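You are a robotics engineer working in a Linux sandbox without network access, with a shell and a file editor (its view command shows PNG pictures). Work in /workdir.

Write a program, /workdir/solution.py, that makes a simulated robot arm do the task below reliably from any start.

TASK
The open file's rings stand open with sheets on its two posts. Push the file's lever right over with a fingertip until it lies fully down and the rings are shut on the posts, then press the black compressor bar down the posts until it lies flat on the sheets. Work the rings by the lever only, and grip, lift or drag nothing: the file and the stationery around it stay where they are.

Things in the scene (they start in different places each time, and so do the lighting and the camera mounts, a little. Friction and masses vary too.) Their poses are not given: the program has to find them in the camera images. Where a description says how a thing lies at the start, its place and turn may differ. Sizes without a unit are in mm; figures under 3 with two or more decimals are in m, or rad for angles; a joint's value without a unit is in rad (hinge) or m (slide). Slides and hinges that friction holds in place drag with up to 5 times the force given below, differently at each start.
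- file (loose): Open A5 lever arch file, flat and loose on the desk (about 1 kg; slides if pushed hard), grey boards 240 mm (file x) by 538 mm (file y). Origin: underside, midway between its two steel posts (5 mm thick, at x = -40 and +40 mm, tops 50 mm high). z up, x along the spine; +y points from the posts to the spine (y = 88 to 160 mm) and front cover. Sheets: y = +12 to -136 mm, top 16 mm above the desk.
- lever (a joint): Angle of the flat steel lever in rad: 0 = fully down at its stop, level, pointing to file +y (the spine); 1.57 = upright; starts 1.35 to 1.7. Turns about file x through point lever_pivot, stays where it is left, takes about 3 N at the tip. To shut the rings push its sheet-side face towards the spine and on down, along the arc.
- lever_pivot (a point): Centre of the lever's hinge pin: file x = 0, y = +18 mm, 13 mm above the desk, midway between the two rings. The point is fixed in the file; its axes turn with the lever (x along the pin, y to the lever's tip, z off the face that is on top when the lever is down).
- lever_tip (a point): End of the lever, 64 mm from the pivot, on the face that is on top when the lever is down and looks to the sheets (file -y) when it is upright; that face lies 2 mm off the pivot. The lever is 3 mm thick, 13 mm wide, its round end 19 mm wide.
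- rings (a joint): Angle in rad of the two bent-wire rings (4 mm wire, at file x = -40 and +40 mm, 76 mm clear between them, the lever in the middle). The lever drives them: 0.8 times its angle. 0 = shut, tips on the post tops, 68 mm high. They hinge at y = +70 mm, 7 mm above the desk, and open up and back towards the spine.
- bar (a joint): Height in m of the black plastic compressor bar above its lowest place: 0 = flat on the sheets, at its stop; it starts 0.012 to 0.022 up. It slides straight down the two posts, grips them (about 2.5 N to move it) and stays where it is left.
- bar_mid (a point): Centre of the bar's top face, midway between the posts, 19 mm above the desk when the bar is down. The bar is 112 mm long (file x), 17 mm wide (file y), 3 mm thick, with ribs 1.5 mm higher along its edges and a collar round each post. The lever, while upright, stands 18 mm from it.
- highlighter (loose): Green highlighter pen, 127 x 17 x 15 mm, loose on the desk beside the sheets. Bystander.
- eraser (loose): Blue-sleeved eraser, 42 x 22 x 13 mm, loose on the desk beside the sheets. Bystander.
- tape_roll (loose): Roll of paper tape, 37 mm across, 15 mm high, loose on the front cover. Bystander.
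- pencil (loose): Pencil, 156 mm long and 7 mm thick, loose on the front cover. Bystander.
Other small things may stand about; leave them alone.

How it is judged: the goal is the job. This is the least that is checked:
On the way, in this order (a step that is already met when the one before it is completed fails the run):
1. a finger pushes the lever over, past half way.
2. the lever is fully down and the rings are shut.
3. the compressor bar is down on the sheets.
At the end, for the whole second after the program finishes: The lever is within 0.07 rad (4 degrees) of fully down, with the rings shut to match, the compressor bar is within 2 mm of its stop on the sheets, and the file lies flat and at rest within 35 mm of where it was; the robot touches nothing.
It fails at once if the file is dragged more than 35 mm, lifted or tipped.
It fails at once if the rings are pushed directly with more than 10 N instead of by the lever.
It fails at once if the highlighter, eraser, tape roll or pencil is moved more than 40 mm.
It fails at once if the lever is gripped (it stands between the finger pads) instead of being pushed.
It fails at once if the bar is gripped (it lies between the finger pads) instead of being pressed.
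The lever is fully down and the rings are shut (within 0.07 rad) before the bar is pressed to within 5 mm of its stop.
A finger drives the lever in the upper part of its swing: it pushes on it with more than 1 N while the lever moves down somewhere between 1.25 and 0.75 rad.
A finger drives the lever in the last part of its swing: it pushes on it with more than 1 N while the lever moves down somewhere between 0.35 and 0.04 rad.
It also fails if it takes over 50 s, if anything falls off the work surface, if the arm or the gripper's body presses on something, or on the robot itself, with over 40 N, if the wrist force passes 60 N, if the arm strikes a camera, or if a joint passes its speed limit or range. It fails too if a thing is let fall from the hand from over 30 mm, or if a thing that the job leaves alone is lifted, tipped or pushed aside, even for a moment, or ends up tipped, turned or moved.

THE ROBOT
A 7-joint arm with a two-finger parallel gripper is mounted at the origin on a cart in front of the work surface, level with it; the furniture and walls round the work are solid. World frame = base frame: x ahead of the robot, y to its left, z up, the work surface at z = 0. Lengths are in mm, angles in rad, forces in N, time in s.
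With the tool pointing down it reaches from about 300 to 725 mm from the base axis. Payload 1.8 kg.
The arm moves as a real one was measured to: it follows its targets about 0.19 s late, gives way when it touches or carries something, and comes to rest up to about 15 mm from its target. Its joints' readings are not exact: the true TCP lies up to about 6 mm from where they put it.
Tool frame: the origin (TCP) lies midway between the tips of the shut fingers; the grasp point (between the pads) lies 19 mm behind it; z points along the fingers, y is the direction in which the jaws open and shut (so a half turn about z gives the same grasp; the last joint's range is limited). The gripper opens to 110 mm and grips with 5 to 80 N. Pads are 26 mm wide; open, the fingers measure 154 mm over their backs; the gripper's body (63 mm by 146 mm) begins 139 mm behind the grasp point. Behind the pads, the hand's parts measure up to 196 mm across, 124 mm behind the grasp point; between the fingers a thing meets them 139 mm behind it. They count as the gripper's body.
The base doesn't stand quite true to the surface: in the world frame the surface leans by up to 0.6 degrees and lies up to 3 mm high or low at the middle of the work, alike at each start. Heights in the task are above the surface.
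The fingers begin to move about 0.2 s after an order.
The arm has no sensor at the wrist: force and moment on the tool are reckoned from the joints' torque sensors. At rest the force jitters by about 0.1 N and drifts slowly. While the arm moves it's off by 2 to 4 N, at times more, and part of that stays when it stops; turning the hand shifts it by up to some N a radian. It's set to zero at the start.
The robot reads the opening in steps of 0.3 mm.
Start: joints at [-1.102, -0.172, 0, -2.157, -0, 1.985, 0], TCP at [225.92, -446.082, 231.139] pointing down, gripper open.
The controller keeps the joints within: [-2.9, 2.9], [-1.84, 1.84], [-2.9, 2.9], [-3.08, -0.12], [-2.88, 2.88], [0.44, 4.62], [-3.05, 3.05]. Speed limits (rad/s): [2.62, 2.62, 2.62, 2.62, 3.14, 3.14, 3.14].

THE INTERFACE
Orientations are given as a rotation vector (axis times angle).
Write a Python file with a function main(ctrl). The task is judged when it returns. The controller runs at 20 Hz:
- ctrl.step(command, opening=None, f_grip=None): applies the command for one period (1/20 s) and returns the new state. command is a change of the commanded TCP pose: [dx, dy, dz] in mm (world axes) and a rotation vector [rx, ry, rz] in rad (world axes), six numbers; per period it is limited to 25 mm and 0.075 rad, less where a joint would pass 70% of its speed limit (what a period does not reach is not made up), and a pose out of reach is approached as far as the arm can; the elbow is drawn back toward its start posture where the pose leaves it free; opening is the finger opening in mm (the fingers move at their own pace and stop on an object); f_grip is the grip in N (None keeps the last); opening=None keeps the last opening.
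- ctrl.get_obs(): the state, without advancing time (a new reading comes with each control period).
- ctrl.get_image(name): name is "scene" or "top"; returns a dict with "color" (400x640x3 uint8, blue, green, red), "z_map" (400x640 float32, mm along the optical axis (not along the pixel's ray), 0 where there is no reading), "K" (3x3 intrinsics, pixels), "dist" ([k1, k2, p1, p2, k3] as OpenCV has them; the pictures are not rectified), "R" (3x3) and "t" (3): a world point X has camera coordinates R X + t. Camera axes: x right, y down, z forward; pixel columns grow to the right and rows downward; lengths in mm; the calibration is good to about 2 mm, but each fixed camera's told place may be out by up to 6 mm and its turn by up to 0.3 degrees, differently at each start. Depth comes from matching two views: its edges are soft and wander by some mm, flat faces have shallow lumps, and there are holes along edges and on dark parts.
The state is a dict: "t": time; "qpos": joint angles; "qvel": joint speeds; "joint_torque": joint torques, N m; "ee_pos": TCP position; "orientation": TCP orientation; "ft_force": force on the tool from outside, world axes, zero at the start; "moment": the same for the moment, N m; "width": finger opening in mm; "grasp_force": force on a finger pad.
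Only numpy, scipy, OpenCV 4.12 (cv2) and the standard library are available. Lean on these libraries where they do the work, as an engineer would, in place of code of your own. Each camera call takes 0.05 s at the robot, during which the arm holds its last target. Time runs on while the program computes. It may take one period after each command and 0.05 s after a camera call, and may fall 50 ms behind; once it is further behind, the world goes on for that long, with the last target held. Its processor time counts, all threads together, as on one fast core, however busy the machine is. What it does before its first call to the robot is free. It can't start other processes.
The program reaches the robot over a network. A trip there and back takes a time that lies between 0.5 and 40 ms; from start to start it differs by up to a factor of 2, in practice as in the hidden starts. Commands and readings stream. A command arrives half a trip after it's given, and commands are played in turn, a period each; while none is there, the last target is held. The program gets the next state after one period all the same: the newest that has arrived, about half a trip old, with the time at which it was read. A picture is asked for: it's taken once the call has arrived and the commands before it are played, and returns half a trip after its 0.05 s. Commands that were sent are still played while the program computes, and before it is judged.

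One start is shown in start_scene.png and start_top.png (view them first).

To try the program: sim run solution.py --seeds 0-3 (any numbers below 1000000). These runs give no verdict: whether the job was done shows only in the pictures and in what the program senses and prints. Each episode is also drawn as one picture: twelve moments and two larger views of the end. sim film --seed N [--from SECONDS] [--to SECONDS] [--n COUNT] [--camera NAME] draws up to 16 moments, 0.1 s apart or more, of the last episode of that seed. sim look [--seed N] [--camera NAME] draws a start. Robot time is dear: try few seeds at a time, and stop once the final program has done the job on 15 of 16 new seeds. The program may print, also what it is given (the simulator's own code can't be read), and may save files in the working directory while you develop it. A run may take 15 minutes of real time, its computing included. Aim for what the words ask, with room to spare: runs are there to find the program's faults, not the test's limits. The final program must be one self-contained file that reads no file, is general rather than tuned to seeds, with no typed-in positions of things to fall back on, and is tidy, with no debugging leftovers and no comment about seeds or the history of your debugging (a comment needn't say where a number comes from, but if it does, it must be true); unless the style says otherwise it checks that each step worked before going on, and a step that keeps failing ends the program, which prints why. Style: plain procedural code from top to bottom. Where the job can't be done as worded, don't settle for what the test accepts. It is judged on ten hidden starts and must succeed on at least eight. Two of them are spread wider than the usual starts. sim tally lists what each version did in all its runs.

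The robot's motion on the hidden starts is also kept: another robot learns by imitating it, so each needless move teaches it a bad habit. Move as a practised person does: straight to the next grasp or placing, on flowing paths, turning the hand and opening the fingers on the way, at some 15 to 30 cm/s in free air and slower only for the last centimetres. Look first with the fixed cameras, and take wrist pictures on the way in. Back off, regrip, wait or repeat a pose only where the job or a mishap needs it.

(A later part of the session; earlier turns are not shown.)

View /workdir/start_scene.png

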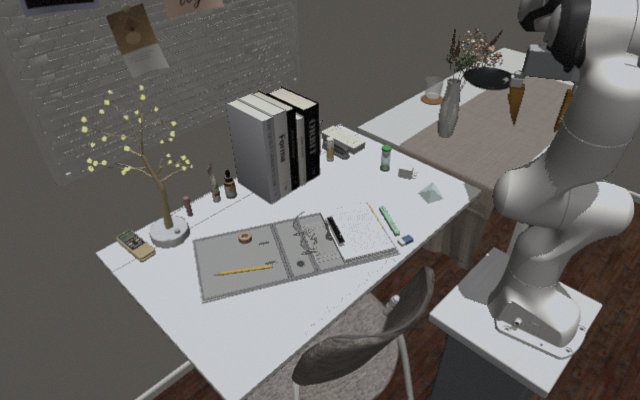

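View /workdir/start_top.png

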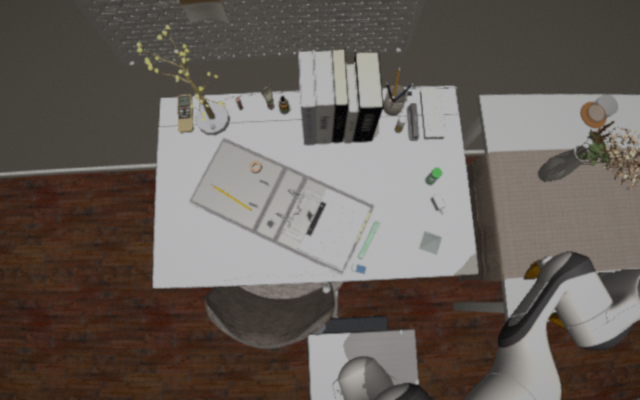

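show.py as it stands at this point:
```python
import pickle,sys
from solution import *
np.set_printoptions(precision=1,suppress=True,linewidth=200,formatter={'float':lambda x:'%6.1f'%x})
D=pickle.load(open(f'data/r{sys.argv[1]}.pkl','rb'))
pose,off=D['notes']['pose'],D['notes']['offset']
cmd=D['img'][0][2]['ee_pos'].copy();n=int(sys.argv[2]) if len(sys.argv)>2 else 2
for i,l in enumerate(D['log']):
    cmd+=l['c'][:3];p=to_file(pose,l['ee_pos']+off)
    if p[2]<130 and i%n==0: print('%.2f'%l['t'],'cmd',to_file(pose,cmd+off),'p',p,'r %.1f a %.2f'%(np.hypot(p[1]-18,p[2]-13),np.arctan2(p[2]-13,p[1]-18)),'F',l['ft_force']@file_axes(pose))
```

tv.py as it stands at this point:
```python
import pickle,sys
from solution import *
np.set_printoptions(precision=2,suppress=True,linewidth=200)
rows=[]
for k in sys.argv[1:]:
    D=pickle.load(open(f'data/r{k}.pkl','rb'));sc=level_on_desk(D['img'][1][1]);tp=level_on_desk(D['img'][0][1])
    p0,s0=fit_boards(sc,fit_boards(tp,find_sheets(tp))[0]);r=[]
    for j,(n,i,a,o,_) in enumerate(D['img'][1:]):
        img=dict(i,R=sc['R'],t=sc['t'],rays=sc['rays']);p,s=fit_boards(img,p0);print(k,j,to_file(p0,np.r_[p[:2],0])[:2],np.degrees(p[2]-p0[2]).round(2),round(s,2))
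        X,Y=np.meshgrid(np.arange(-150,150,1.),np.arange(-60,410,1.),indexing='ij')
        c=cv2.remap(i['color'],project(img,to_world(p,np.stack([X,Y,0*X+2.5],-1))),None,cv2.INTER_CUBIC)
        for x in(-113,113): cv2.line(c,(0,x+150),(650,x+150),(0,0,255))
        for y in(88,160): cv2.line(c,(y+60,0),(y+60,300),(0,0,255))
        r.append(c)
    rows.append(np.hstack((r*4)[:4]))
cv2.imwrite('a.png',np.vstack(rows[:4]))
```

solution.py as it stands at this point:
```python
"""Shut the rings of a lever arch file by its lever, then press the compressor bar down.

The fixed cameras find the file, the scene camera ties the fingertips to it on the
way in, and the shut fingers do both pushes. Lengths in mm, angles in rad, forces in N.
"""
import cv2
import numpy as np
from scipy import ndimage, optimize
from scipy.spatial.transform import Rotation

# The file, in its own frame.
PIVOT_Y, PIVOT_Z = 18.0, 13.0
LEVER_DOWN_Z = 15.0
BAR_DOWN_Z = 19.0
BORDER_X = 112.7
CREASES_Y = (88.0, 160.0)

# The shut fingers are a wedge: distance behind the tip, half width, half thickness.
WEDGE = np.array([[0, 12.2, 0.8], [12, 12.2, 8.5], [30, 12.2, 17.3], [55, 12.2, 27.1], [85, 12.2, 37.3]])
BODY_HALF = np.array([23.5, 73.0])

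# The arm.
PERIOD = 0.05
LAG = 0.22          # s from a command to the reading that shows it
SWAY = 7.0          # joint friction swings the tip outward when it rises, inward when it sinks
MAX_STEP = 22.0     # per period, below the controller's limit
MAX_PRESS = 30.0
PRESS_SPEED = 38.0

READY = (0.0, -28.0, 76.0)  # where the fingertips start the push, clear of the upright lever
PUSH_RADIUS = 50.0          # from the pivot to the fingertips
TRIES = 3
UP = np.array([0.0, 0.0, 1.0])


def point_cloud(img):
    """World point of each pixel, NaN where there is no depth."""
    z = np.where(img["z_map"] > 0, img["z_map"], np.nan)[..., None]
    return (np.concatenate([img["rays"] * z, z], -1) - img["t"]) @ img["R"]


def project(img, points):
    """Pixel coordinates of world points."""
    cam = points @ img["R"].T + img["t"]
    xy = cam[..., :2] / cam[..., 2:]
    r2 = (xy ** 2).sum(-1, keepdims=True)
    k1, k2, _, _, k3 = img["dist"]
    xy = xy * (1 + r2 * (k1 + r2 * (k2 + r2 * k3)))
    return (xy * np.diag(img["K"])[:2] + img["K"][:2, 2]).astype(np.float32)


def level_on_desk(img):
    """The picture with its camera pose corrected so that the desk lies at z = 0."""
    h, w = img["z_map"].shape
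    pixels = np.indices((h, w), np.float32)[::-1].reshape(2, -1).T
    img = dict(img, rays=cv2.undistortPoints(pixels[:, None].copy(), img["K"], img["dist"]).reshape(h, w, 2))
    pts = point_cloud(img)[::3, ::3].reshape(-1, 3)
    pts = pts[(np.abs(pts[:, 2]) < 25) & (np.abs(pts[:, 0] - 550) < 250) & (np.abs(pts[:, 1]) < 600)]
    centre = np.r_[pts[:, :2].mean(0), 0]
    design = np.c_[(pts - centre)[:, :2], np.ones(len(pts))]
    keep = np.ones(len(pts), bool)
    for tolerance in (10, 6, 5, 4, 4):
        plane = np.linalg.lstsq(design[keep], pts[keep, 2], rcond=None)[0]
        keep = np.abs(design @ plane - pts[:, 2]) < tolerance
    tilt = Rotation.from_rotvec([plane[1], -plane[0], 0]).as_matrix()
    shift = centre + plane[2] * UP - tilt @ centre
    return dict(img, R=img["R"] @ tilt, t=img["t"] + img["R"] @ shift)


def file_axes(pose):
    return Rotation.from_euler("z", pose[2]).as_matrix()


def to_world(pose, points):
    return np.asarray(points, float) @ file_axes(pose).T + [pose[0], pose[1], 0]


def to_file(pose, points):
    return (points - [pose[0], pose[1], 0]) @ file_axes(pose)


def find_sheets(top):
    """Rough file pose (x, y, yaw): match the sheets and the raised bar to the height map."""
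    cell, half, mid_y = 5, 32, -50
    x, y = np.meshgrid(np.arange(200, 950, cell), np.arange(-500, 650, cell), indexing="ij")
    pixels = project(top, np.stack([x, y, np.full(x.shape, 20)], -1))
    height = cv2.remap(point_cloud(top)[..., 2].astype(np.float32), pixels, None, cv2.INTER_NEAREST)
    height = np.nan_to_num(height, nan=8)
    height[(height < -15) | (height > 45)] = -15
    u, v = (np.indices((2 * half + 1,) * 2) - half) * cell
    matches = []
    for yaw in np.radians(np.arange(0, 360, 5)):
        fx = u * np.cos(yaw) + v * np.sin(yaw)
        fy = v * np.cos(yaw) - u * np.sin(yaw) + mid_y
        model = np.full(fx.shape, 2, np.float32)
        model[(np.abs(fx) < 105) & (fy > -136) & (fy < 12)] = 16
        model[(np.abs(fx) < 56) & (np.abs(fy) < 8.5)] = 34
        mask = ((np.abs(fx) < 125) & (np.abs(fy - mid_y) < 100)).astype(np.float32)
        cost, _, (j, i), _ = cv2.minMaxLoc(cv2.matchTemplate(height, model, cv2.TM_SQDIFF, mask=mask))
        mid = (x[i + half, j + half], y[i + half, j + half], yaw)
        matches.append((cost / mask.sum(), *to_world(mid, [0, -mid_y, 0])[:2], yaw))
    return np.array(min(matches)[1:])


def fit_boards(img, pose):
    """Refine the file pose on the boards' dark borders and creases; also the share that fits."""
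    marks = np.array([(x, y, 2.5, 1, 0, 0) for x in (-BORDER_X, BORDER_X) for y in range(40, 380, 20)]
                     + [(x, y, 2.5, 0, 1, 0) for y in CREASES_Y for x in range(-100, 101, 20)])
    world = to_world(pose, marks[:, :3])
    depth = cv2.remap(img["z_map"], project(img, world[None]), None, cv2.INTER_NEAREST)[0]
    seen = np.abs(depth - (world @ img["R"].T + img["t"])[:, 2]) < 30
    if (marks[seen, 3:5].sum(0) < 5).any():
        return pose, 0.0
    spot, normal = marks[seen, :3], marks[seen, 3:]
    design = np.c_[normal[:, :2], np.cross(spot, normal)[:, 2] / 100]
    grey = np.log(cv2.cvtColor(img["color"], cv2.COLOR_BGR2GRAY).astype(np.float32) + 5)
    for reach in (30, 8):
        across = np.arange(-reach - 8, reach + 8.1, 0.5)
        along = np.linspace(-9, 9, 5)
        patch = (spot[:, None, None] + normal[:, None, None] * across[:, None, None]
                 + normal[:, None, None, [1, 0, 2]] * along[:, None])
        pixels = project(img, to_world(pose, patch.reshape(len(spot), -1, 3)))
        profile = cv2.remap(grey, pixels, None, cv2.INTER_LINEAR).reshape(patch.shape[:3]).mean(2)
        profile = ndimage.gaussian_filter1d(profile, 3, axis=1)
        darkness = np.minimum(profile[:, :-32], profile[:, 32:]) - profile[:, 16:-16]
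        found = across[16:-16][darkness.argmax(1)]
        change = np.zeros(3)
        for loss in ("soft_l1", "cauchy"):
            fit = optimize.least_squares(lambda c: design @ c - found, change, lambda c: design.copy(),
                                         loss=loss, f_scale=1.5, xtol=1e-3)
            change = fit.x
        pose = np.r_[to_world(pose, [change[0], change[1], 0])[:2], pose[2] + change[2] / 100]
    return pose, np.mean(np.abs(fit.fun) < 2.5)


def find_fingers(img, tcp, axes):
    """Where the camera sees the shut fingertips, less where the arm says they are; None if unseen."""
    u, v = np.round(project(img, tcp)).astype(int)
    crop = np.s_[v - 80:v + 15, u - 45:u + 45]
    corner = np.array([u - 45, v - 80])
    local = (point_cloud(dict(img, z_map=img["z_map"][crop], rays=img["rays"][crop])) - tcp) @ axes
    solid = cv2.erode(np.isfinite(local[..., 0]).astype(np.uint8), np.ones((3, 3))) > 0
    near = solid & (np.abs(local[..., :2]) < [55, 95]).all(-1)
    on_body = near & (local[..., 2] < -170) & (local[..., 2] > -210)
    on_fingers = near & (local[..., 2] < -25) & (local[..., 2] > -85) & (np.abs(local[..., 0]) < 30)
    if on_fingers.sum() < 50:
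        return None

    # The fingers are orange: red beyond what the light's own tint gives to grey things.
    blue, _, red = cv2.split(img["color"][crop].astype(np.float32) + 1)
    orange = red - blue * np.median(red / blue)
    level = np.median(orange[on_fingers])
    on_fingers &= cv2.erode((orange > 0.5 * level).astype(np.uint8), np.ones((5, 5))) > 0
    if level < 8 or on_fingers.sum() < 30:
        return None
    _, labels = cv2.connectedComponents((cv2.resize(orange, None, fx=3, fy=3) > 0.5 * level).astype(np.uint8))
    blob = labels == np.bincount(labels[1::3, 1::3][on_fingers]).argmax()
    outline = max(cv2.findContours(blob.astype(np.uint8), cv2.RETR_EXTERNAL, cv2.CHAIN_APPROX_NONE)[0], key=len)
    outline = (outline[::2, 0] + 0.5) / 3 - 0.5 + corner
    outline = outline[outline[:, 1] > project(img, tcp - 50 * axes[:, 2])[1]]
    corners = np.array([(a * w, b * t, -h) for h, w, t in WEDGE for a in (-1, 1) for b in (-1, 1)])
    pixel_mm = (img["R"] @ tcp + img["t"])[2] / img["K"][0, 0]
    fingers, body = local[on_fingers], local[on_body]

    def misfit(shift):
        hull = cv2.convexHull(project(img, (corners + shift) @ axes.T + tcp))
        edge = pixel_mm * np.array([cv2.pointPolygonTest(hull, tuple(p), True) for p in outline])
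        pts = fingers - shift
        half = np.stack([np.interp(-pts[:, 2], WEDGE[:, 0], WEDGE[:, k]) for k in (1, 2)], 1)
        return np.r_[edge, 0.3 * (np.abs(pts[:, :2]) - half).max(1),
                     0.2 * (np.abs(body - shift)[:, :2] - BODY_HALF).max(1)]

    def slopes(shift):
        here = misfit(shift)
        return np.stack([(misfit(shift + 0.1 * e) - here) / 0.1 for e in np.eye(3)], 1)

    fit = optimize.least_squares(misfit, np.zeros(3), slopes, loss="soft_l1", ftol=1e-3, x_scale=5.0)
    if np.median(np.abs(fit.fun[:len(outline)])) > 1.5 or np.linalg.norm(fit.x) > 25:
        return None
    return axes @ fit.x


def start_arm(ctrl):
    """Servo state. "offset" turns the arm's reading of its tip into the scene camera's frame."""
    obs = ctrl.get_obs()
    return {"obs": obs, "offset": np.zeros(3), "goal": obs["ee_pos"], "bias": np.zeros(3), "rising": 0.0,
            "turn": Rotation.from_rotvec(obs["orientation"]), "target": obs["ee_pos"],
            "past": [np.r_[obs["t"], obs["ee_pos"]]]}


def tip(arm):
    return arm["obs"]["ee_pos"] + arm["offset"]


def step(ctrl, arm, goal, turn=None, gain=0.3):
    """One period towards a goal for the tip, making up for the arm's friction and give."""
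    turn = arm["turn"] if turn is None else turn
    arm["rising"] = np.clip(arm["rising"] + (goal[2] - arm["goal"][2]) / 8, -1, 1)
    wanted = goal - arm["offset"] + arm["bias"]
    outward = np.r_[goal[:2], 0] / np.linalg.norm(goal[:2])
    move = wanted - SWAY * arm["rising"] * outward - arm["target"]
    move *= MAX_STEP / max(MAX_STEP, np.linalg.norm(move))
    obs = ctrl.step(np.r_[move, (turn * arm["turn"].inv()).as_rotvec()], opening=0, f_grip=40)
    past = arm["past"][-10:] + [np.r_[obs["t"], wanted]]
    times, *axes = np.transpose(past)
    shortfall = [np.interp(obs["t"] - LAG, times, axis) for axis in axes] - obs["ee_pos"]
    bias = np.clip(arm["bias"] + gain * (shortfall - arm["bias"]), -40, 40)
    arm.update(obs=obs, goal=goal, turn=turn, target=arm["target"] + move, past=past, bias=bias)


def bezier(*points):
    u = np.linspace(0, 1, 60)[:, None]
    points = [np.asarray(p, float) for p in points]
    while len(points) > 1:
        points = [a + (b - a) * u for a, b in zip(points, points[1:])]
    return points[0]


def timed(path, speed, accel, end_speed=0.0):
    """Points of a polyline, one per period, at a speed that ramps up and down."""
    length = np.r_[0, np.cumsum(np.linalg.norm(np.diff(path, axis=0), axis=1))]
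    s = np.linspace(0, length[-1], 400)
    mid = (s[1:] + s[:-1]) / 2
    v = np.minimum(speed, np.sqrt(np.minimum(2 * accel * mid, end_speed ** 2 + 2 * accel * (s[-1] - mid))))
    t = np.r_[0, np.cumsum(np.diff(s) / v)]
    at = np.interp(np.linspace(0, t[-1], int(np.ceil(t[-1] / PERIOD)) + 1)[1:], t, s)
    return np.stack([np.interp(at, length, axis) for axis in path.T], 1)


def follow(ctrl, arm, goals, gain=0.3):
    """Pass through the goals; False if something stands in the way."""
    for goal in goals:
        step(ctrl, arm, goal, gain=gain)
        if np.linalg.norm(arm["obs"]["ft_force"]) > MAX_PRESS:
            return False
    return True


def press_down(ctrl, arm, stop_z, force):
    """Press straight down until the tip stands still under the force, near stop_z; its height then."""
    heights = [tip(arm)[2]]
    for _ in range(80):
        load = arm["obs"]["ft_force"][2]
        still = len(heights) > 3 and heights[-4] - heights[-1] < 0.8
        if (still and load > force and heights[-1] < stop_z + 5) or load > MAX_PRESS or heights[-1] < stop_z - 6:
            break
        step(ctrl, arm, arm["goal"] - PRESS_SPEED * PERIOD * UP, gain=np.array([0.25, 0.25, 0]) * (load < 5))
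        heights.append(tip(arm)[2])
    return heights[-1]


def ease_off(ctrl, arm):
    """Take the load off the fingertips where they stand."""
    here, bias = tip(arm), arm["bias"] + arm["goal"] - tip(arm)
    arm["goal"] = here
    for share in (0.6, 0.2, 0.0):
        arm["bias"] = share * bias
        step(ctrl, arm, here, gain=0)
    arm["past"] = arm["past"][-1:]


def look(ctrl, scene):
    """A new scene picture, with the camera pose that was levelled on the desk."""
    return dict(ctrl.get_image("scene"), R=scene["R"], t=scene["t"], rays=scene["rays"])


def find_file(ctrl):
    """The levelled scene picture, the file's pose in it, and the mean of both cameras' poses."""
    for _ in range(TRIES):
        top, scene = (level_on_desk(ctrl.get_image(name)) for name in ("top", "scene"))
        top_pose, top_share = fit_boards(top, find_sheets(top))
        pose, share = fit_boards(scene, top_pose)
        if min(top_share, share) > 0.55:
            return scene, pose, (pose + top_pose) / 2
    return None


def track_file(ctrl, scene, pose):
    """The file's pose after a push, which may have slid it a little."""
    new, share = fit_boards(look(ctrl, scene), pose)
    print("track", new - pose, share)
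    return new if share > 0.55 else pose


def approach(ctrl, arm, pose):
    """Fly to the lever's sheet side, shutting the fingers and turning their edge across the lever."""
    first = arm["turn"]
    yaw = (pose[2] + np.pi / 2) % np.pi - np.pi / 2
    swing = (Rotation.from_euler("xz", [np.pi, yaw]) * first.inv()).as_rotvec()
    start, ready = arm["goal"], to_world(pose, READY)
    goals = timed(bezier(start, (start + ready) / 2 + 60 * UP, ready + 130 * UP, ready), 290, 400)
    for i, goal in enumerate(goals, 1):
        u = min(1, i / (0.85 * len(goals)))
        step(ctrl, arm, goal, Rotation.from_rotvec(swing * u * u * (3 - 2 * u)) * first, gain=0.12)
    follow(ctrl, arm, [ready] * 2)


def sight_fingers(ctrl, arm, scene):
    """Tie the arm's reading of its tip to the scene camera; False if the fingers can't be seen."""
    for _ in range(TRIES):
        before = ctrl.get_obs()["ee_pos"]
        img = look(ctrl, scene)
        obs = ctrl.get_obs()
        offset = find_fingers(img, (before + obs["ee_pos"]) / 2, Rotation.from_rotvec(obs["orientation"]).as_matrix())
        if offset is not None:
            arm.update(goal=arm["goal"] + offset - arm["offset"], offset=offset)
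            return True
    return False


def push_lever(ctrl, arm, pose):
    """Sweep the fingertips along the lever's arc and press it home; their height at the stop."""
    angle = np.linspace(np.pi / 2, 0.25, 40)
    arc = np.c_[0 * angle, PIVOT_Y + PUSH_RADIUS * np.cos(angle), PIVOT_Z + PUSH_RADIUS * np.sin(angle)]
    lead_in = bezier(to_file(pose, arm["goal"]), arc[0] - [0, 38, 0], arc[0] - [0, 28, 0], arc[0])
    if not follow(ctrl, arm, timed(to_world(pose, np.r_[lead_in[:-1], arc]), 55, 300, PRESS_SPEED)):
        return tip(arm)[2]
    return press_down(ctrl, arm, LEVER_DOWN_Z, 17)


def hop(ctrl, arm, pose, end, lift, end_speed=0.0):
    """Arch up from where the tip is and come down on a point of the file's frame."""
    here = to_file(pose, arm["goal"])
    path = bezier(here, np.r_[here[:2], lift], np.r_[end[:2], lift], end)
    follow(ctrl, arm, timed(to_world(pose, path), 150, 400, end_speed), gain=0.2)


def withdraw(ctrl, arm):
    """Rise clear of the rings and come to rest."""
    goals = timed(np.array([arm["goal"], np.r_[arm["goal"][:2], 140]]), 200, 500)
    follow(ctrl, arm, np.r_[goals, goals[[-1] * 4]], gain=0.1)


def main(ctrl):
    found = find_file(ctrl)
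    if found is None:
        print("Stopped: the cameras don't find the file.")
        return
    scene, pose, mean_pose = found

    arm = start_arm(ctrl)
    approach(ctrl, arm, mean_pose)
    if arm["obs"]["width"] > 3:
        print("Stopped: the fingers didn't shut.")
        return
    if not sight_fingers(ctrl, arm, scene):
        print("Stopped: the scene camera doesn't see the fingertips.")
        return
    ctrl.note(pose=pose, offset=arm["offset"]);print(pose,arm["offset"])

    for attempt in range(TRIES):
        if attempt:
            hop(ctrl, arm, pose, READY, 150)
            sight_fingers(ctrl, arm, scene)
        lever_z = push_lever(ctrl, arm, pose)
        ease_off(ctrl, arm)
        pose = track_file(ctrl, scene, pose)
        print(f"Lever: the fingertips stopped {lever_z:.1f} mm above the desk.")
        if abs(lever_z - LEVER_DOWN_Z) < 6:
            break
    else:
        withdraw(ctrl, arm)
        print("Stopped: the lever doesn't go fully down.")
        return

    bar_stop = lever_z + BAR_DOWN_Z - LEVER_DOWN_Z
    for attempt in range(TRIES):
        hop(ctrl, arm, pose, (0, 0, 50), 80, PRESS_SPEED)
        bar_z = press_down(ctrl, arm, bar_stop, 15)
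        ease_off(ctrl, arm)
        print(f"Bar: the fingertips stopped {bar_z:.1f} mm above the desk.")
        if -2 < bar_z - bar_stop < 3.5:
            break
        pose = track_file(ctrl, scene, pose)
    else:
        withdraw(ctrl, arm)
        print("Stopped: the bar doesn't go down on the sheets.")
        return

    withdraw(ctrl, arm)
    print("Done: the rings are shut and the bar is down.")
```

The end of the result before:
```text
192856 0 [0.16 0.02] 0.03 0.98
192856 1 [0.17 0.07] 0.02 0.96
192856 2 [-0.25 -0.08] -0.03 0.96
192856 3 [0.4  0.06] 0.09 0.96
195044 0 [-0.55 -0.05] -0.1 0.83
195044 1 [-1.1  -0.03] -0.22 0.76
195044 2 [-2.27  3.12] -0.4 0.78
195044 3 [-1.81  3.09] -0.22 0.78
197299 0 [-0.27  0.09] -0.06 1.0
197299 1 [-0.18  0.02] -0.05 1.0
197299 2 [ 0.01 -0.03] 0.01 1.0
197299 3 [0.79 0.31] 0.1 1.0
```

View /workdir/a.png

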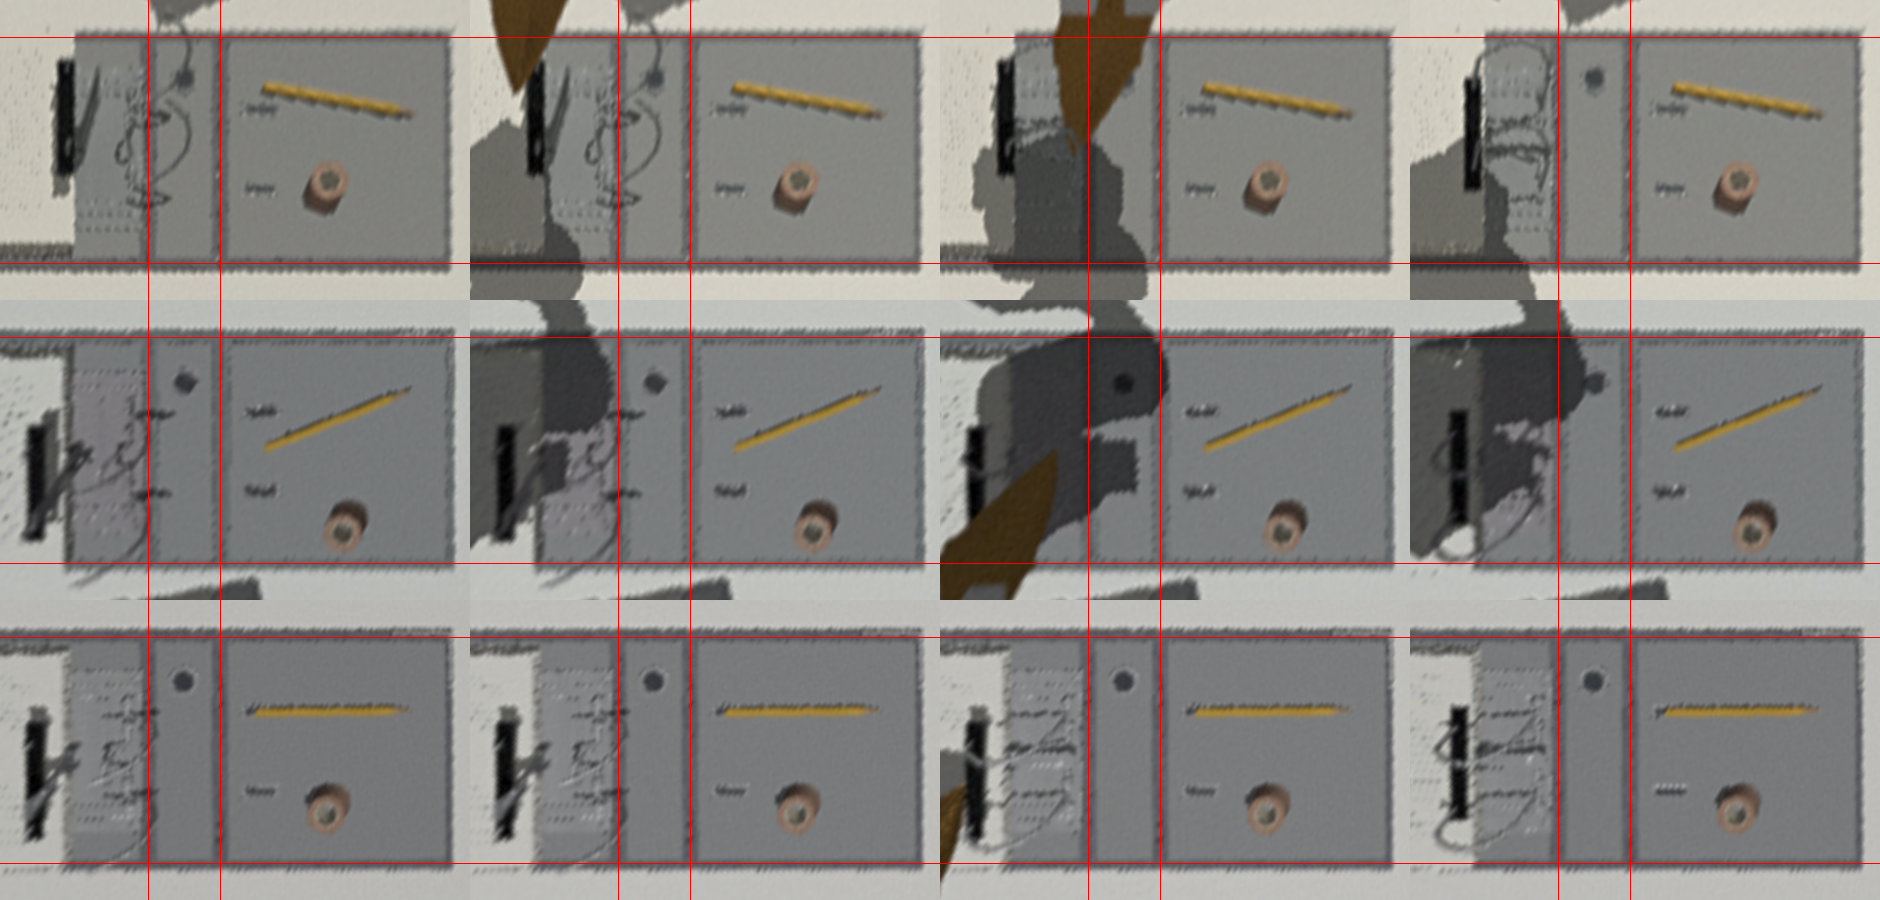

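```bash
cd /workdir; python3 - <<'E'
s=open('solution.py').read()
s=s.replace("BORDER_X = 112.7\n","EDGE_X, COVER_END_Y = 120.0, 393.0\n")
a=s.index('def fit_boards');b=s.index('def find_fingers')
s=s[:a]+'''def fit_boards(img, pose):
    """Refine the file pose on the boards' outer edges and dark creases; also the share that fits."""
    # Short pieces of those lines: x, y, z, the normal, and whether it is a crease.
    marks = np.array([(side * EDGE_X, y, 1.5, side, 0, 0, 0) for side in (-1, 1) for y in range(40, 380, 20)]
                     + [(x, COVER_END_Y, 1.5, 0, 1, 0, 0) for x in range(-100, 101, 20)]
                     + [(x, y, 2.5, 0, 1, 0, 1) for y in CREASES_Y for x in range(-100, 101, 20)])
    world = to_world(pose, marks[:, :3])
    depth = cv2.remap(img["z_map"], project(img, world[None]), None, cv2.INTER_NEAREST)[0]
    marks = marks[np.abs(depth - (world @ img["R"].T + img["t"])[:, 2]) < 30]
    spot, normal, crease = marks[:, :3], marks[:, 3:6], marks[:, 6:] > 0
    if np.abs(normal[:, :2]).sum(0).min() < 8:
        return pose, 0.0
    design = np.c_[normal[:, :2], np.cross(spot, normal)[:, 2] / 100]
    grey = np.log(cv2.cvtColor(img["color"], cv2.COLOR_BGR2GRAY).astype(np.float32) + 5)
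    for reach in (30, 8):
        across = np.arange(-reach - 8, reach + 8.1, 0.5)
        along = np.linspace(-9, 9, 5)
        patch = (spot[:, None, None] + normal[:, None, None] * across[:, None, None]
                 + normal[:, None, None, [1, 0, 2]] * along[:, None])
        pixels = project(img, to_world(pose, patch.reshape(len(spot), -1, 3)))
        profile = cv2.remap(grey, pixels, None, cv2.INTER_LINEAR).reshape(patch.shape[:3]).mean(2)
        profile = ndimage.gaussian_filter1d(profile, 3, axis=1)
        dark_line = np.minimum(profile[:, :-32], profile[:, 32:]) - profile[:, 16:-16]
        brighter_outside = profile[:, 20:-12] - profile[:, 12:-20]
        found = across[16:-16][np.where(crease, dark_line, brighter_outside).argmax(1)]
        change = np.zeros(3)
        for loss in ("soft_l1", "cauchy"):
            fit = optimize.least_squares(lambda c: design @ c - found, change, lambda c: design.copy(),
                                         loss=loss, f_scale=1.5, xtol=1e-3)
            change = fit.x
        pose = np.r_[to_world(pose, [change[0], change[1], 0])[:2], pose[2] + change[2] / 100]
    return pose, np.mean(np.abs(fit.fun) < 2.5)


'''+s[b:]
open('solution.py','w').write(s)
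E
cat > pv.py <<'E'
import pickle,sys,glob,types,time
import solution as S
from solution import *
np.set_printoptions(precision=2,suppress=True,linewidth=200)
last=[]
def ls(f,x,j,**k):
    r=optimize.least_squares(f,x,j,**k);last[:]=[r,j(x)];return r
S.optimize=types.SimpleNamespace(least_squares=ls)
T=[]
for f in sorted(glob.glob('data/r*.pkl')):
    D=pickle.load(open(f,'rb'));sc=level_on_desk(D['img'][1][1]);tp=level_on_desk(D['img'][0][1]);p=c=find_sheets(tp)
    for im in (tp,sc):
        p,s=fit_boards(im,p);r,A=last;u=-r.fun;ny=A[:,1]==1;k=np.where(ny)[0];br=[0]+list(np.where(np.diff(A[k,2])<0)[0]+1)+[len(k)]
        print(f,p,to_file(p,np.r_[c[:2],0])[:2],round(s,2),np.array([np.median(u[A[:,0]==-1]),np.median(u[A[:,0]==1])]+[np.median(u[k[a:b]]) for a,b in zip(br,br[1:])]))
        if im is tp:
            X,Y=np.meshgrid(np.arange(-75,75,.5),np.arange(-35,45,.5),indexing='ij')
            t=cv2.remap(im['color'],project(im,to_world(p,np.stack([X,Y,0*X+36],-1))),None,cv2.INTER_CUBIC);cv2.rectangle(t,(70-17,150-112),(70+17,150+112),(0,0,255));T.append(t)
T+=[T[0]*0]*(-len(T)%10)
cv2.imwrite('a.png',np.vstack([np.hstack(T[i:i+10]) for i in range(0,len(T),10)]))
E
python3 pv.py; python3 tv.py 192856 195044 197299
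```

```text
data/r192856.pkl [619.06 352.67   2.75] [1.2  0.12] 0.97 [-1.05 -1.06 -1.42  0.64  0.12]
data/r192856.pkl [624.6  348.2    2.75] [ 8.03 -1.93] 0.98 [-0.    0.   -1.55  0.93  0.39]
data/r195044.pkl [583.85 -26.56   6.12] [-0.3   0.77] 1.0 [-1.08 -1.35 -1.96  0.95  0.44]
data/r195044.pkl [585.36 -20.07   6.13] [-0.77 -5.89] 0.98 [-0.45 -0.07  0.06  0.21 -0.46]
data/r196213.pkl [622.31 267.67   2.69] [-2.7  2. ] 0.95 [-1.65 -1.37 -1.37  1.44  0.17]
data/r196213.pkl [611.23 266.9    2.69] [-12.33  -3.55] 0.96 [ 0.04 -0.   -0.93  1.58  0.12]
data/r197299.pkl [482.94  74.33   6.14] [0.74 0.02] 0.97 [-1.06 -0.97 -1.41  1.09  0.1 ]
data/r197299.pkl [476.97  78.82   6.14] [ 7.3  -3.55] 0.98 [-0.    0.06 -0.99  1.04  0.04]
data/r199489.pkl [488.63 247.54   3.59] [3.5  1.48] 0.89 [-2.13 -0.85 -2.44  0.56  0.07]
data/r199489.pkl [489.4  246.58   3.59] [3.77 0.29] 0.95 [-0.02 -0.01 -1.08  0.93 -0.07]
192856 0 [-0.01 -0.12] -0.01 0.98
192856 1 [-0.18  0.01] -0.03 0.98
192856 2 [-0.65 -0.23] -0.11 0.98
192856 3 [-0.08 -0.1 ] -0.01 1.0
195044 0 [-0.09 -0.  ] -0.03 0.98
195044 1 [-0.1   0.05] -0.03 0.94
195044 2 [-0.33  2.63] -0.02 0.91
195044 3 [-0.58  2.73] -0.07 0.99
197299 0 [-0.01 -0.  ] -0.0 0.98
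197299 1 [-0.02  0.02] 0.01 1.0
197299 2 [-0.03  0.04] 0.0 1.0
197299 3 [0.98 0.29] 0.16 1.0
```

```bash
cd /workdir; python3 - <<'E'
s=open('solution.py').read()
s=s.replace("120.0, 393.0","120.0, 392.0")
a=s.index('def ease_off');b=s.index('def look(')
s=s[:a]+'''def ease_off(arm):
    """Go on from where the tip stands; the lead that loaded it fades during the next move."""
    here = tip(arm)
    arm.update(fading=arm["bias"] + arm["goal"] - here, bias=np.zeros(3), goal=here,
               past=[np.r_[arm["obs"]["t"], arm["obs"]["ee_pos"]]])


'''+s[b:]
s=s.replace('ease_off(ctrl, arm)','ease_off(arm)')
s=s.replace('''"rising": 0.0,
            "turn": Rotation.from_rotvec(obs["orientation"]), "target": obs["ee_pos"],''','''"rising": 0.0,
            "fading": np.zeros(3), "turn": Rotation.from_rotvec(obs["orientation"]), "target": obs["ee_pos"],''')
s=s.replace('''    wanted = goal - arm''','''    arm["fading"] = 0.45 * arm["fading"]
    wanted = goal - arm''').replace('move = wanted - SWAY','move = wanted + arm["fading"] - SWAY')
s=s.replace('''    print("track", new - pose, share)
''','''    print("track", to_file(pose,np.r_[new[:2],0]),new[2]-pose[2], share);ctrl.note(pose2=new)
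''')
s=s.replace('''        step(ctrl, arm, arm["goal"] - PRESS_SPEED * PERIOD * UP, gain=np.array([0.25, 0.25, 0]) * (load < 5))''','''        touching = load > 5
        sink = PRESS_SPEED * PERIOD * (1.4 if touching else 1)
        step(ctrl, arm, arm["goal"] - sink * UP, gain=0 if touching else np.array([0.3, 0.3, 0]))''')
open('solution.py','w').write(s)
E
cat > sm.py <<'E'
import pickle,sys
from solution import *
np.set_printoptions(precision=1,suppress=True,linewidth=200,formatter={'float':lambda x:'%5.1f'%x})
cv=np.full((900,1800,3),255,np.uint8)
for n,k in enumerate(sys.argv[1:]):
    D=pickle.load(open(f'data/r{k}.pkl','rb'));N=D['notes'];pose,off=N['pose'],N['offset'];L=D['log']
    ee=np.array([l['ee_pos'] for l in L]);p=to_file(pose,ee+off);p2=to_file(N['pose2'],ee+off);F=np.array([l['ft_force'] for l in L])@file_axes(pose)
    i0,i1=D['img'][2][4],D['img'][3][4];F0=F[i0+4:i0+12].mean(0);G=F-F0;idx=np.arange(len(L));a=np.arctan2(p[:,2]-13,p[:,1]-18);r=np.hypot(p[:,2]-13,p[:,1]-18)
    arc=(idx>i0)&(idx<i1);up=arc&(a<1.4)&(a>.9);lo=arc&(a<.6)&(a>.25)
    j=i1+10+np.argmin(p[i1+10:,2]);bar=(idx>i1+10)&(idx<j)&(p[:,2]<p[j,2]+9)&(p[:,2]>p[j,2]+2)&(p[:,1]<20)
    print(k,'reach %3.0f'%np.hypot(*pose[:2]),'F0',F0,'up',G[up].mean(0),'lo',G[lo].mean(0),'lever',p2[i1-1],'raw %.1f'%ee[i1-1,2],'bar',p2[j],'Fb %.1f'%G[bar,2].mean(),'max|x| %.1f'%np.abs(p[i0+8:j,0]).max())
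    ox,oy=(n%4)*450+140,(n//4)*450+430
    for q,c in((np.c_[p[:,1],p[:,2]],(0,0,255)),(np.c_[p[:,0]+90,p[:,2]],(200,200,0))):
        pts=np.c_[ox+q[:,0]*2.8,oy-q[:,1]*2.8][(p[:,2]<150)].astype(np.int32);cv2.polylines(cv,[pts],0,c)
        for u in pts: cv2.circle(cv,tuple(u.tolist()),2,c)
    cv2.ellipse(cv,(int(ox+18*2.8),int(oy-13*2.8)),(179,179),0,0,-98,(0,0,0));cv2.rectangle(cv,(ox-24,oy-53),(ox+24,oy-115),(0,0,0))
cv2.imwrite('a.png',cv)
E
cat solution.py wrap.txt > dev.py; sim run dev.py --seeds 0,5,6,8,10,11,12,15 | tee out.txt | grep -v drawn; python3 sm.py $(awk '/ log /{print $2}' out.txt)
```

View /workdir/a.png

```text
seed 0: ran (12.92 s, 0.23 s of it while the program computed)
  peaks (forces smoothed over 0.04 s; joint_speed as a share of its limit): {'wrist_N': 22.45, 'joint_speed': 0.29}
  printed:
    [611.   266.58   2.69] [-10.27  -1.58  -4.54]
    track [ 0.16 -0.27  0.  ] 0.002197564458095602 0.9272727272727272
    Lever: the fingertips stopped 9.9 mm above the desk.
    Bar: the fingertips stopped 15.9 mm above the desk.
    Done: the rings are shut and the bar is down.
    log 196213
seed 5: ran (12.36 s, 0.24 s of it while the program computed)
  peaks (forces smoothed over 0.04 s; joint_speed as a share of its limit): {'wrist_N': 21.52, 'joint_speed': 0.29}
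  printed:
    [497.53 229.34   3.27] [0.25 0.86 0.95]
    track [1.12 5.83 0.  ] -0.0005143401015414995 0.8958333333333334
    Lever: the fingertips stopped 15.0 mm above the desk.
    Bar: the fingertips stopped 20.6 mm above the desk.
    Done: the rings are shut and the bar is down.
    log 197409
seed 6: ran (12.68 s, 0.23 s of it while the program computed)
  peaks (forces smoothed over 0.04 s; joint_speed as a share of its limit): {'wrist_N': 22.99, 'joint_speed': 0.29}
  printed:
    [614.39 255.28   3.02] [ 2.88  1.69 -1.78]
    track [0.07 3.78 0.  ] -0.0002783825353205316 0.9811320754716981
    Lever: the fingertips stopped 13.1 mm above the desk.
    Bar: the fingertips stopped 18.3 mm above the desk.
    Done: the rings are shut and the bar is down.
    log 192024
seed 8: ran (11.94 s, 0.23 s of it while the program computed)
  peaks (forces smoothed over 0.04 s; joint_speed as a share of its limit): {'wrist_N': 22.98, 'joint_speed': 0.25}
  printed:
    [480.85 165.05   6.12] [ 0.42 -2.1  -2.45]
    track [3.24 9.45 0.  ] 0.00891523829792451 0.9393939393939394
    Lever: the fingertips stopped 11.6 mm above the desk.
    Bar: the fingertips stopped 16.7 mm above the desk.
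    Done: the rings are shut and the bar is down.
    log 198388
seed 10: ran (12.56 s, 0.24 s of it while the program computed)
  peaks (forces smoothed over 0.04 s; joint_speed as a share of its limit): {'wrist_N': 21.13, 'joint_speed': 0.29}
  printed:
    [489.45 246.3    3.59] [-3.56  1.63 -2.08]
    track [-0.1  -0.07  0.  ] -9.262660765241293e-05 0.9791666666666666
    Lever: the fingertips stopped 12.0 mm above the desk.
    Bar: the fingertips stopped 17.6 mm above the desk.
    Done: the rings are shut and the bar is down.
    log 199489
seed 11: ran (11.88 s, 0.22 s of it while the program computed)
  peaks (forces smoothed over 0.04 s; joint_speed as a share of its limit): {'wrist_N': 23.67, 'joint_speed': 0.27}
  printed:
    [499.78 174.01   3.38] [-5.49 -3.39 -0.56]
    track [-0.83  0.29  0.  ] -0.0025152501405187877 0.875
    Lever: the fingertips stopped 13.5 mm above the desk.
    Bar: the fingertips stopped 18.3 mm above the desk.
    Done: the rings are shut and the bar is down.
    log 192974
seed 12: ran (12.11 s, 0.24 s of it while the program computed)
  peaks (forces smoothed over 0.04 s; joint_speed as a share of its limit): {'wrist_N': 20.99, 'joint_speed': 0.26}
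  printed:
    [575.68 139.35   5.77] [-3.67 -0.85 -1.07]
    track [ 0.62 -0.23  0.  ] 0.001868114604878457 0.9824561403508771
    Lever: the fingertips stopped 13.9 mm above the desk.
    Bar: the fingertips stopped 18.6 mm above the desk.
    Done: the rings are shut and the bar is down.
    log 195273
seed 15: ran (12.2 s, 0.23 s of it while the program computed)
  peaks (forces smoothed over 0.04 s; joint_speed as a share of its limit): {'wrist_N': 19.04, 'joint_speed': 0.3}
  printed:
    [518.76 234.92   3.11] [-6.41 -3.54  0.63]
    track [-0.11 -0.49  0.  ] -0.0007198052794845644 0.9807692307692307
    Lever: the fingertips stopped 15.2 mm above the desk.
    Bar: the fingertips stopped 20.4 mm above the desk.
    Done: the rings are shut and the bar is down.
    log 191071
8 run
196213 reach 667 F0 [  4.9   2.7  -0.8] up [ -1.2  -2.8   2.4] lo [ -1.9  -2.2   2.9] lever [  2.3  72.8   9.9] raw 14.4 bar [ -2.2  -2.0  15.8] Fb 4.9 max|x| 5.7
197409 reach 548 F0 [  1.8   3.4   1.3] up [ -1.6  -2.1  -0.5] lo [ -2.0  -2.5   2.1] lever [ -1.4  64.1  15.0] raw 14.0 bar [ -1.7   0.2  20.5] Fb 3.2 max|x| 4.3
192024 reach 665 F0 [  5.1   1.9  -0.0] up [ -1.2  -3.7   2.7] lo [ -1.5  -2.5   2.6] lever [  1.8  67.7  13.1] raw 14.9 bar [ -1.3   1.4  17.9] Fb 10.0 max|x| 8.3
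198388 reach 508 F0 [  5.9   1.3  -0.5] up [  0.5  -2.9   2.9] lo [  0.3  -1.3   4.4] lever [ -1.2  63.0  11.6] raw 14.0 bar [  0.5   0.9  16.5] Fb 8.7 max|x| 8.7
199489 reach 548 F0 [  0.3   2.8  -0.0] up [  1.2  -4.0   1.2] lo [ -0.2  -3.3   3.1] lever [ -1.8  69.5  12.0] raw 14.1 bar [ -1.1   0.4  17.5] Fb 0.7 max|x| 3.8
192974 reach 529 F0 [ -2.5  -0.3   1.6] up [  0.7  -3.1   0.1] lo [ -0.4  -2.1   2.9] lever [ -2.4  68.2  13.5] raw 14.1 bar [ -0.7   2.0  18.3] Fb 8.4 max|x| 5.4
195273 reach 592 F0 [ -1.7  -1.1  -0.6] up [  0.7  -3.8   1.5] lo [  2.3  -1.8   3.9] lever [  0.4  68.0  13.9] raw 15.0 bar [ -0.6   1.0  18.2] Fb 10.2 max|x| 7.3
191071 reach 569 F0 [  4.8  -0.2   0.9] up [ -1.6  -3.6   1.4] lo [ -2.9  -2.4   3.3] lever [  1.7  71.9  15.2] raw 14.6 bar [ -1.0   1.5  20.3] Fb 5.9 max|x| 5.0
```

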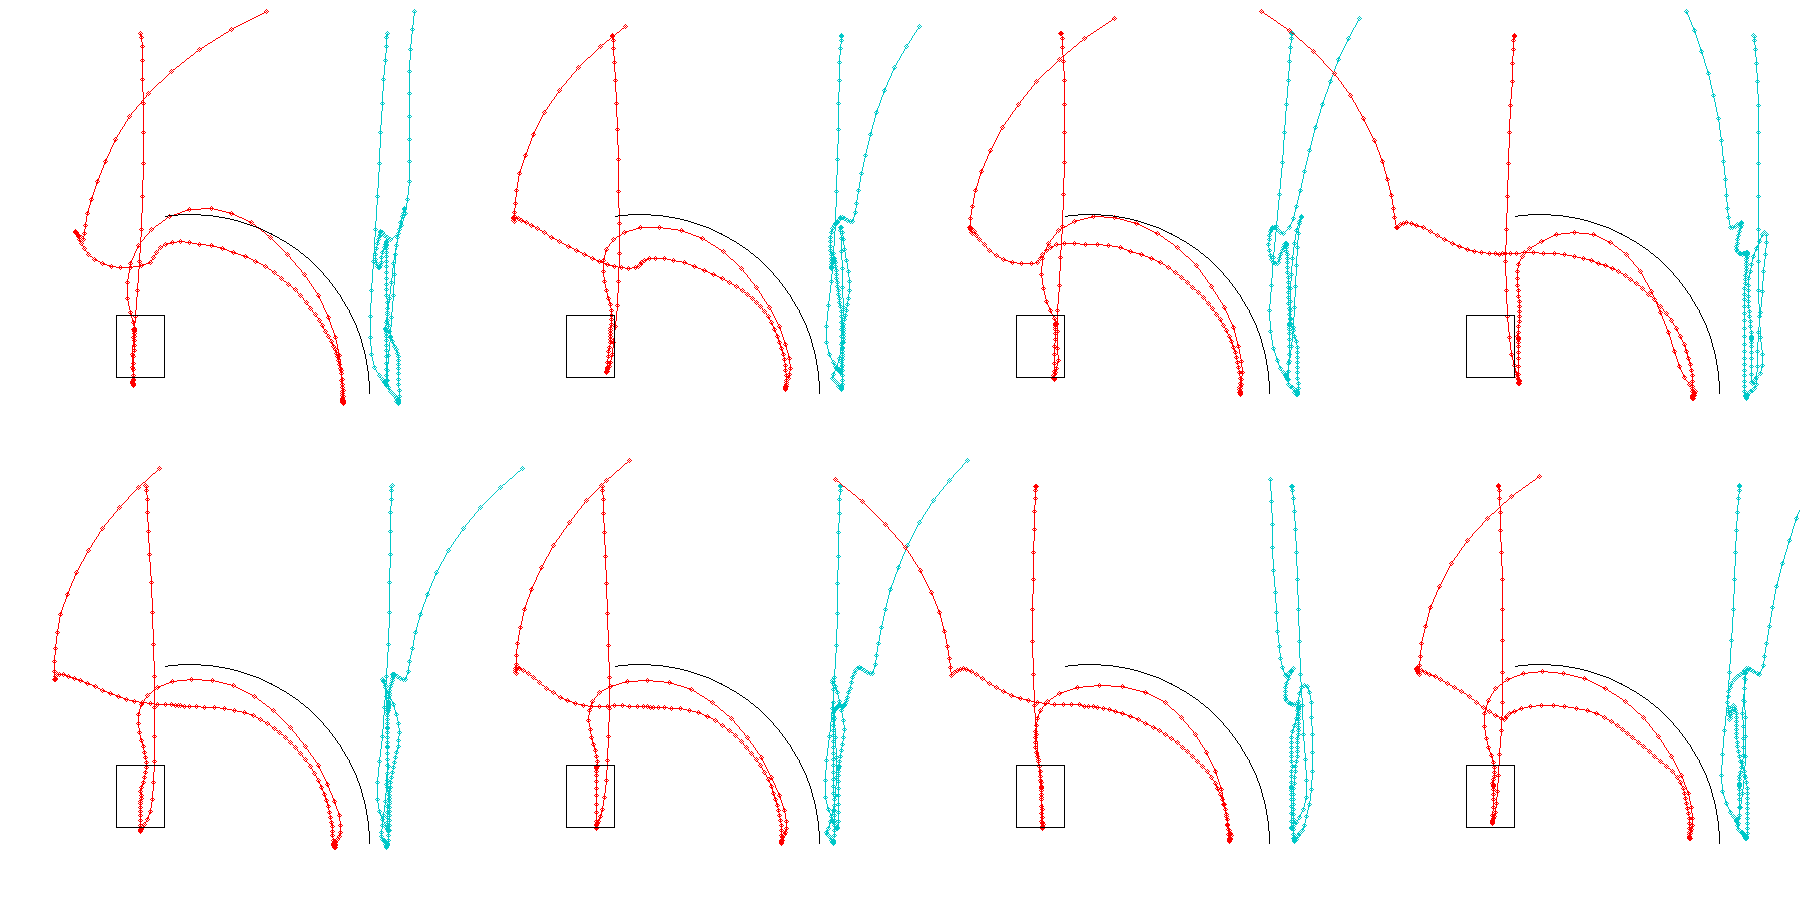

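```bash
cd /workdir; cat > zz.py <<'E'
import pickle,sys,glob
from solution import *
np.set_printoptions(precision=1,suppress=True,linewidth=200,formatter={'float':lambda x:'%5.1f'%x})
for f in sorted(glob.glob('data/r*.pkl')):
    D=pickle.load(open(f,'rb'));sc=level_on_desk(D['img'][1][1]);tp=level_on_desk(D['img'][0][1]);pose=D['notes']['pose']
    Q=to_file(pose,point_cloud(sc));sh=(np.abs(Q[...,0])<85)&(Q[...,1]<-25)&(Q[...,1]>-120);cvr=(np.abs(Q[...,0])<105)&(Q[...,1]<380)&(Q[...,1]>170)
    o=[find_fingers(dict(i,R=sc['R'],t=sc['t'],rays=sc['rays']),(b['ee_pos']+a['ee_pos'])/2,Rotation.from_rotvec(b['orientation']).as_matrix()) for n,i,a,b,_ in D['img'][2:]]
    raw=D['img'][1][1];C=-raw['R'].T@raw['t'];C2=-sc['R'].T@sc['t']
    print(f[6:12],pose[:2],'sheets %.1f cover %.1f'%(np.median(Q[sh,2]),np.median(Q[cvr,2])),*o,'scene-top',(pose-fit_boards(tp,pose)[0])[:2])
E
python3 zz.py; python3 show.py 198388 2 | sed -n 6,40p
```

```text
191071 [518.8 234.9] sheets 15.2 cover 2.4 [ -6.4  -3.5   0.6] [ -5.2  -4.2   1.2] [ -4.8  -3.7   0.4] scene-top [ -1.6  -7.4]
192024 [614.4 255.3] sheets 14.6 cover 2.7 [  2.9   1.7  -1.8] [  3.6   1.3   0.7] [  5.0   1.6  -3.0] scene-top [  6.0   3.2]
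192856 [624.9 347.5] sheets 15.7 cover 1.8 [ -0.1   1.4  -5.0] [ -1.6   2.2  -0.9] [  0.1   2.7  -3.2] scene-top [  6.0  -5.1]
192974 [499.8 174.0] sheets 16.1 cover 2.1 [ -5.5  -3.4  -0.6] [ -5.5  -2.0   1.4] [ -4.3  -2.9  -0.8] scene-top [  5.8  -3.0]
195044 [585.6 -20.2] sheets 16.0 cover 2.6 [ -1.3   4.3  -0.8] [ -2.3   3.7  -2.2] [  0.6   4.3   0.2] scene-top [  1.8   6.3]
195273 [575.7 139.3] sheets 14.8 cover 1.4 [ -3.7  -0.8  -1.1] [ -3.3  -1.3   0.1] [ -2.5   0.2   4.1] scene-top [ -2.1  -4.8]
196213 [611.0 266.6] sheets 15.1 cover 1.8 [-10.3  -1.6  -4.5] [-10.6  -2.3  -1.6] [ -9.2  -1.1  -4.1] scene-top [-11.3  -0.9]
197299 [477.2  79.4] sheets 13.8 cover 2.2 [ -4.8   6.6   1.6] [ -3.0   7.1   1.0] [ -3.7   7.2   1.4] scene-top [ -5.9   5.0]
197409 [497.5 229.3] sheets 15.8 cover 2.2 [  0.2   0.9   1.0] [  2.1  -0.4  -0.2] [  1.9   0.5   0.7] scene-top [  5.1   0.4]
198388 [480.8 165.1] sheets 14.3 cover 1.1 [  0.4  -2.1  -2.5] [  1.7  -2.0  -2.6] [  1.4   0.9   1.9] scene-top [  4.8   1.2]
199489 [489.4 246.3] sheets 15.4 cover 2.4 [ -3.6   1.6  -2.1] [ -2.7   1.5  -2.7] [ -3.8   3.6  -1.4] scene-top [  0.8  -1.2]
3.63 cmd [   4.1  -27.2   72.5] p [  -3.3  -33.1   72.3] r 78.3 a 2.28 F [   5.5    1.1   -1.2]
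3.73 cmd [   4.5  -23.2   69.7] p [  -1.4  -31.8   73.2] r 78.2 a 2.26 F [   6.8    1.5   -0.7]
3.83 cmd [   4.4  -18.6   66.7] p [  -0.3  -29.7   74.0] r 77.4 a 2.23 F [   6.4    1.2   -0.5]
3.93 cmd [   4.3  -13.7   64.1] p [  -0.3  -26.1   73.2] r 74.6 a 2.20 F [   6.3    2.2   -0.1]
4.03 cmd [   4.6   -8.4   61.9] p [  -0.9  -21.4   70.9] r 70.0 a 2.17 F [   5.8    0.7   -0.6]
4.13 cmd [   5.0   -3.1   60.6] p [  -1.5  -16.2   68.1] r 64.9 a 2.13 F [   5.1    1.5   -1.2]
4.23 cmd [   5.5    2.1   60.0] p [  -1.8  -10.9   65.6] r 60.0 a 2.07 F [   4.6    1.8   -0.7]
4.33 cmd [   5.9    7.4   59.9] p [  -1.7   -5.6   63.9] r 56.1 a 2.00 F [   6.2    1.5   -0.5]
4.43 cmd [   6.2   12.7   59.9] p [  -1.0   -0.2   63.2] r 53.4 a 1.92 F [   6.0    1.5   -0.1]
4.53 cmd [   6.1   18.1   59.9] p [   0.1    3.3   62.8] r 51.9 a 1.86 F [   4.0   -2.0    2.7]
4.63 cmd [   5.8   24.9   59.8] p [   0.9    5.7   63.0] r 51.5 a 1.81 F [   3.9   -2.2    1.5]
4.73 cmd [   5.4   32.2   59.0] p [   1.5    9.6   63.2] r 50.9 a 1.74 F [   4.5   -1.6    1.3]
4.83 cmd [   4.8   39.0   57.6] p [   1.9   15.6   63.2] r 50.3 a 1.62 F [   5.3   -0.5    0.1]
4.93 cmd [   4.2   44.9   55.6] p [   2.0   22.9   62.9] r 50.1 a 1.47 F [   5.9   -1.7    2.3]
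5.03 cmd [   3.7   50.2   52.9] p [   1.8   30.1   62.0] r 50.5 a 1.33 F [   5.6   -1.2    2.0]
5.13 cmd [   3.3   54.8   49.7] p [   1.6   36.2   60.5] r 50.9 a 1.20 F [   7.1   -1.7    1.8]
5.23 cmd [   2.9   59.1   45.9] p [   1.6   41.4   58.7] r 51.3 a 1.10 F [   6.9   -1.6    3.1]
5.33 cmd [   2.4   63.1   41.5] p [   1.5   46.0   56.5] r 51.8 a 1.00 F [   7.1   -2.5    2.2]
5.43 cmd [   2.1   66.6   36.4] p [   1.3   50.3   53.8] r 52.0 a 0.90 F [   6.4   -1.4    5.0]
5.53 cmd [   1.8   69.6   31.0] p [   1.0   54.3   50.4] r 52.2 a 0.80 F [   6.2   -0.3    3.9]
5.63 cmd [   1.6   71.9   25.2] p [   0.9   58.8   46.5] r 52.8 a 0.69 F [   6.3    0.1    3.9]
5.73 cmd [   1.3   73.2   19.2] p [   0.9   63.0   41.8] r 53.4 a 0.57 F [   6.2   -0.7    2.8]
5.83 cmd [   1.1   73.1   14.4] p [   0.8   66.6   36.3] r 53.9 a 0.45 F [   6.5    0.0    3.5]
5.93 cmd [   0.9   72.0   10.6] p [   0.8   69.4   30.7] r 54.4 a 0.33 F [   6.0    0.3    4.9]
6.03 cmd [   0.7   70.9    6.8] p [   0.8   71.0   25.5] r 54.4 a 0.23 F [   5.5    1.0    4.2]
6.13 cmd [   0.5   69.4    3.0] p [   0.8   72.1   21.2] r 54.7 a 0.15 F [   6.8    0.7    4.0]
6.23 cmd [   0.3   67.7   -0.8] p [   0.9   72.4   17.5] r 54.6 a 0.08 F [   6.2    1.7    3.1]
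6.33 cmd [   0.0   66.2   -4.6] p [   1.0   72.5   13.9] r 54.5 a 0.02 F [   5.0    4.2    3.8]
6.43 cmd [  -0.3   64.7   -9.2] p [   1.4   72.5   12.2] r 54.5 a -0.01 F [   2.4    2.7   12.7]
6.53 cmd [  -0.3   64.7  -14.5] p [   1.4   72.4   12.2] r 54.4 a -0.02 F [   2.2    2.6   12.9]
6.63 cmd [  -0.3   64.7  -19.8] p [   1.4   72.4   12.0] r 54.5 a -0.02 F [   1.8    2.1   14.5]
6.73 cmd [  -0.3   64.7  -25.1] p [   1.5   72.5   11.6] r 54.5 a -0.03 F [   0.7    1.6   18.4]
6.89 cmd [   4.0   72.8    6.6] p [   1.6   72.6   11.3] r 54.6 a -0.03 F [   0.4    0.5   20.2]
6.99 cmd [   0.7   71.2   18.5] p [   2.3   73.2   13.1] r 55.2 a 0.00 F [   3.2    0.8    4.4]
7.09 cmd [  -4.8   66.3   29.0] p [   3.7   73.1   14.1] r 55.1 a 0.02 F [   5.8    2.6   -1.3]
```

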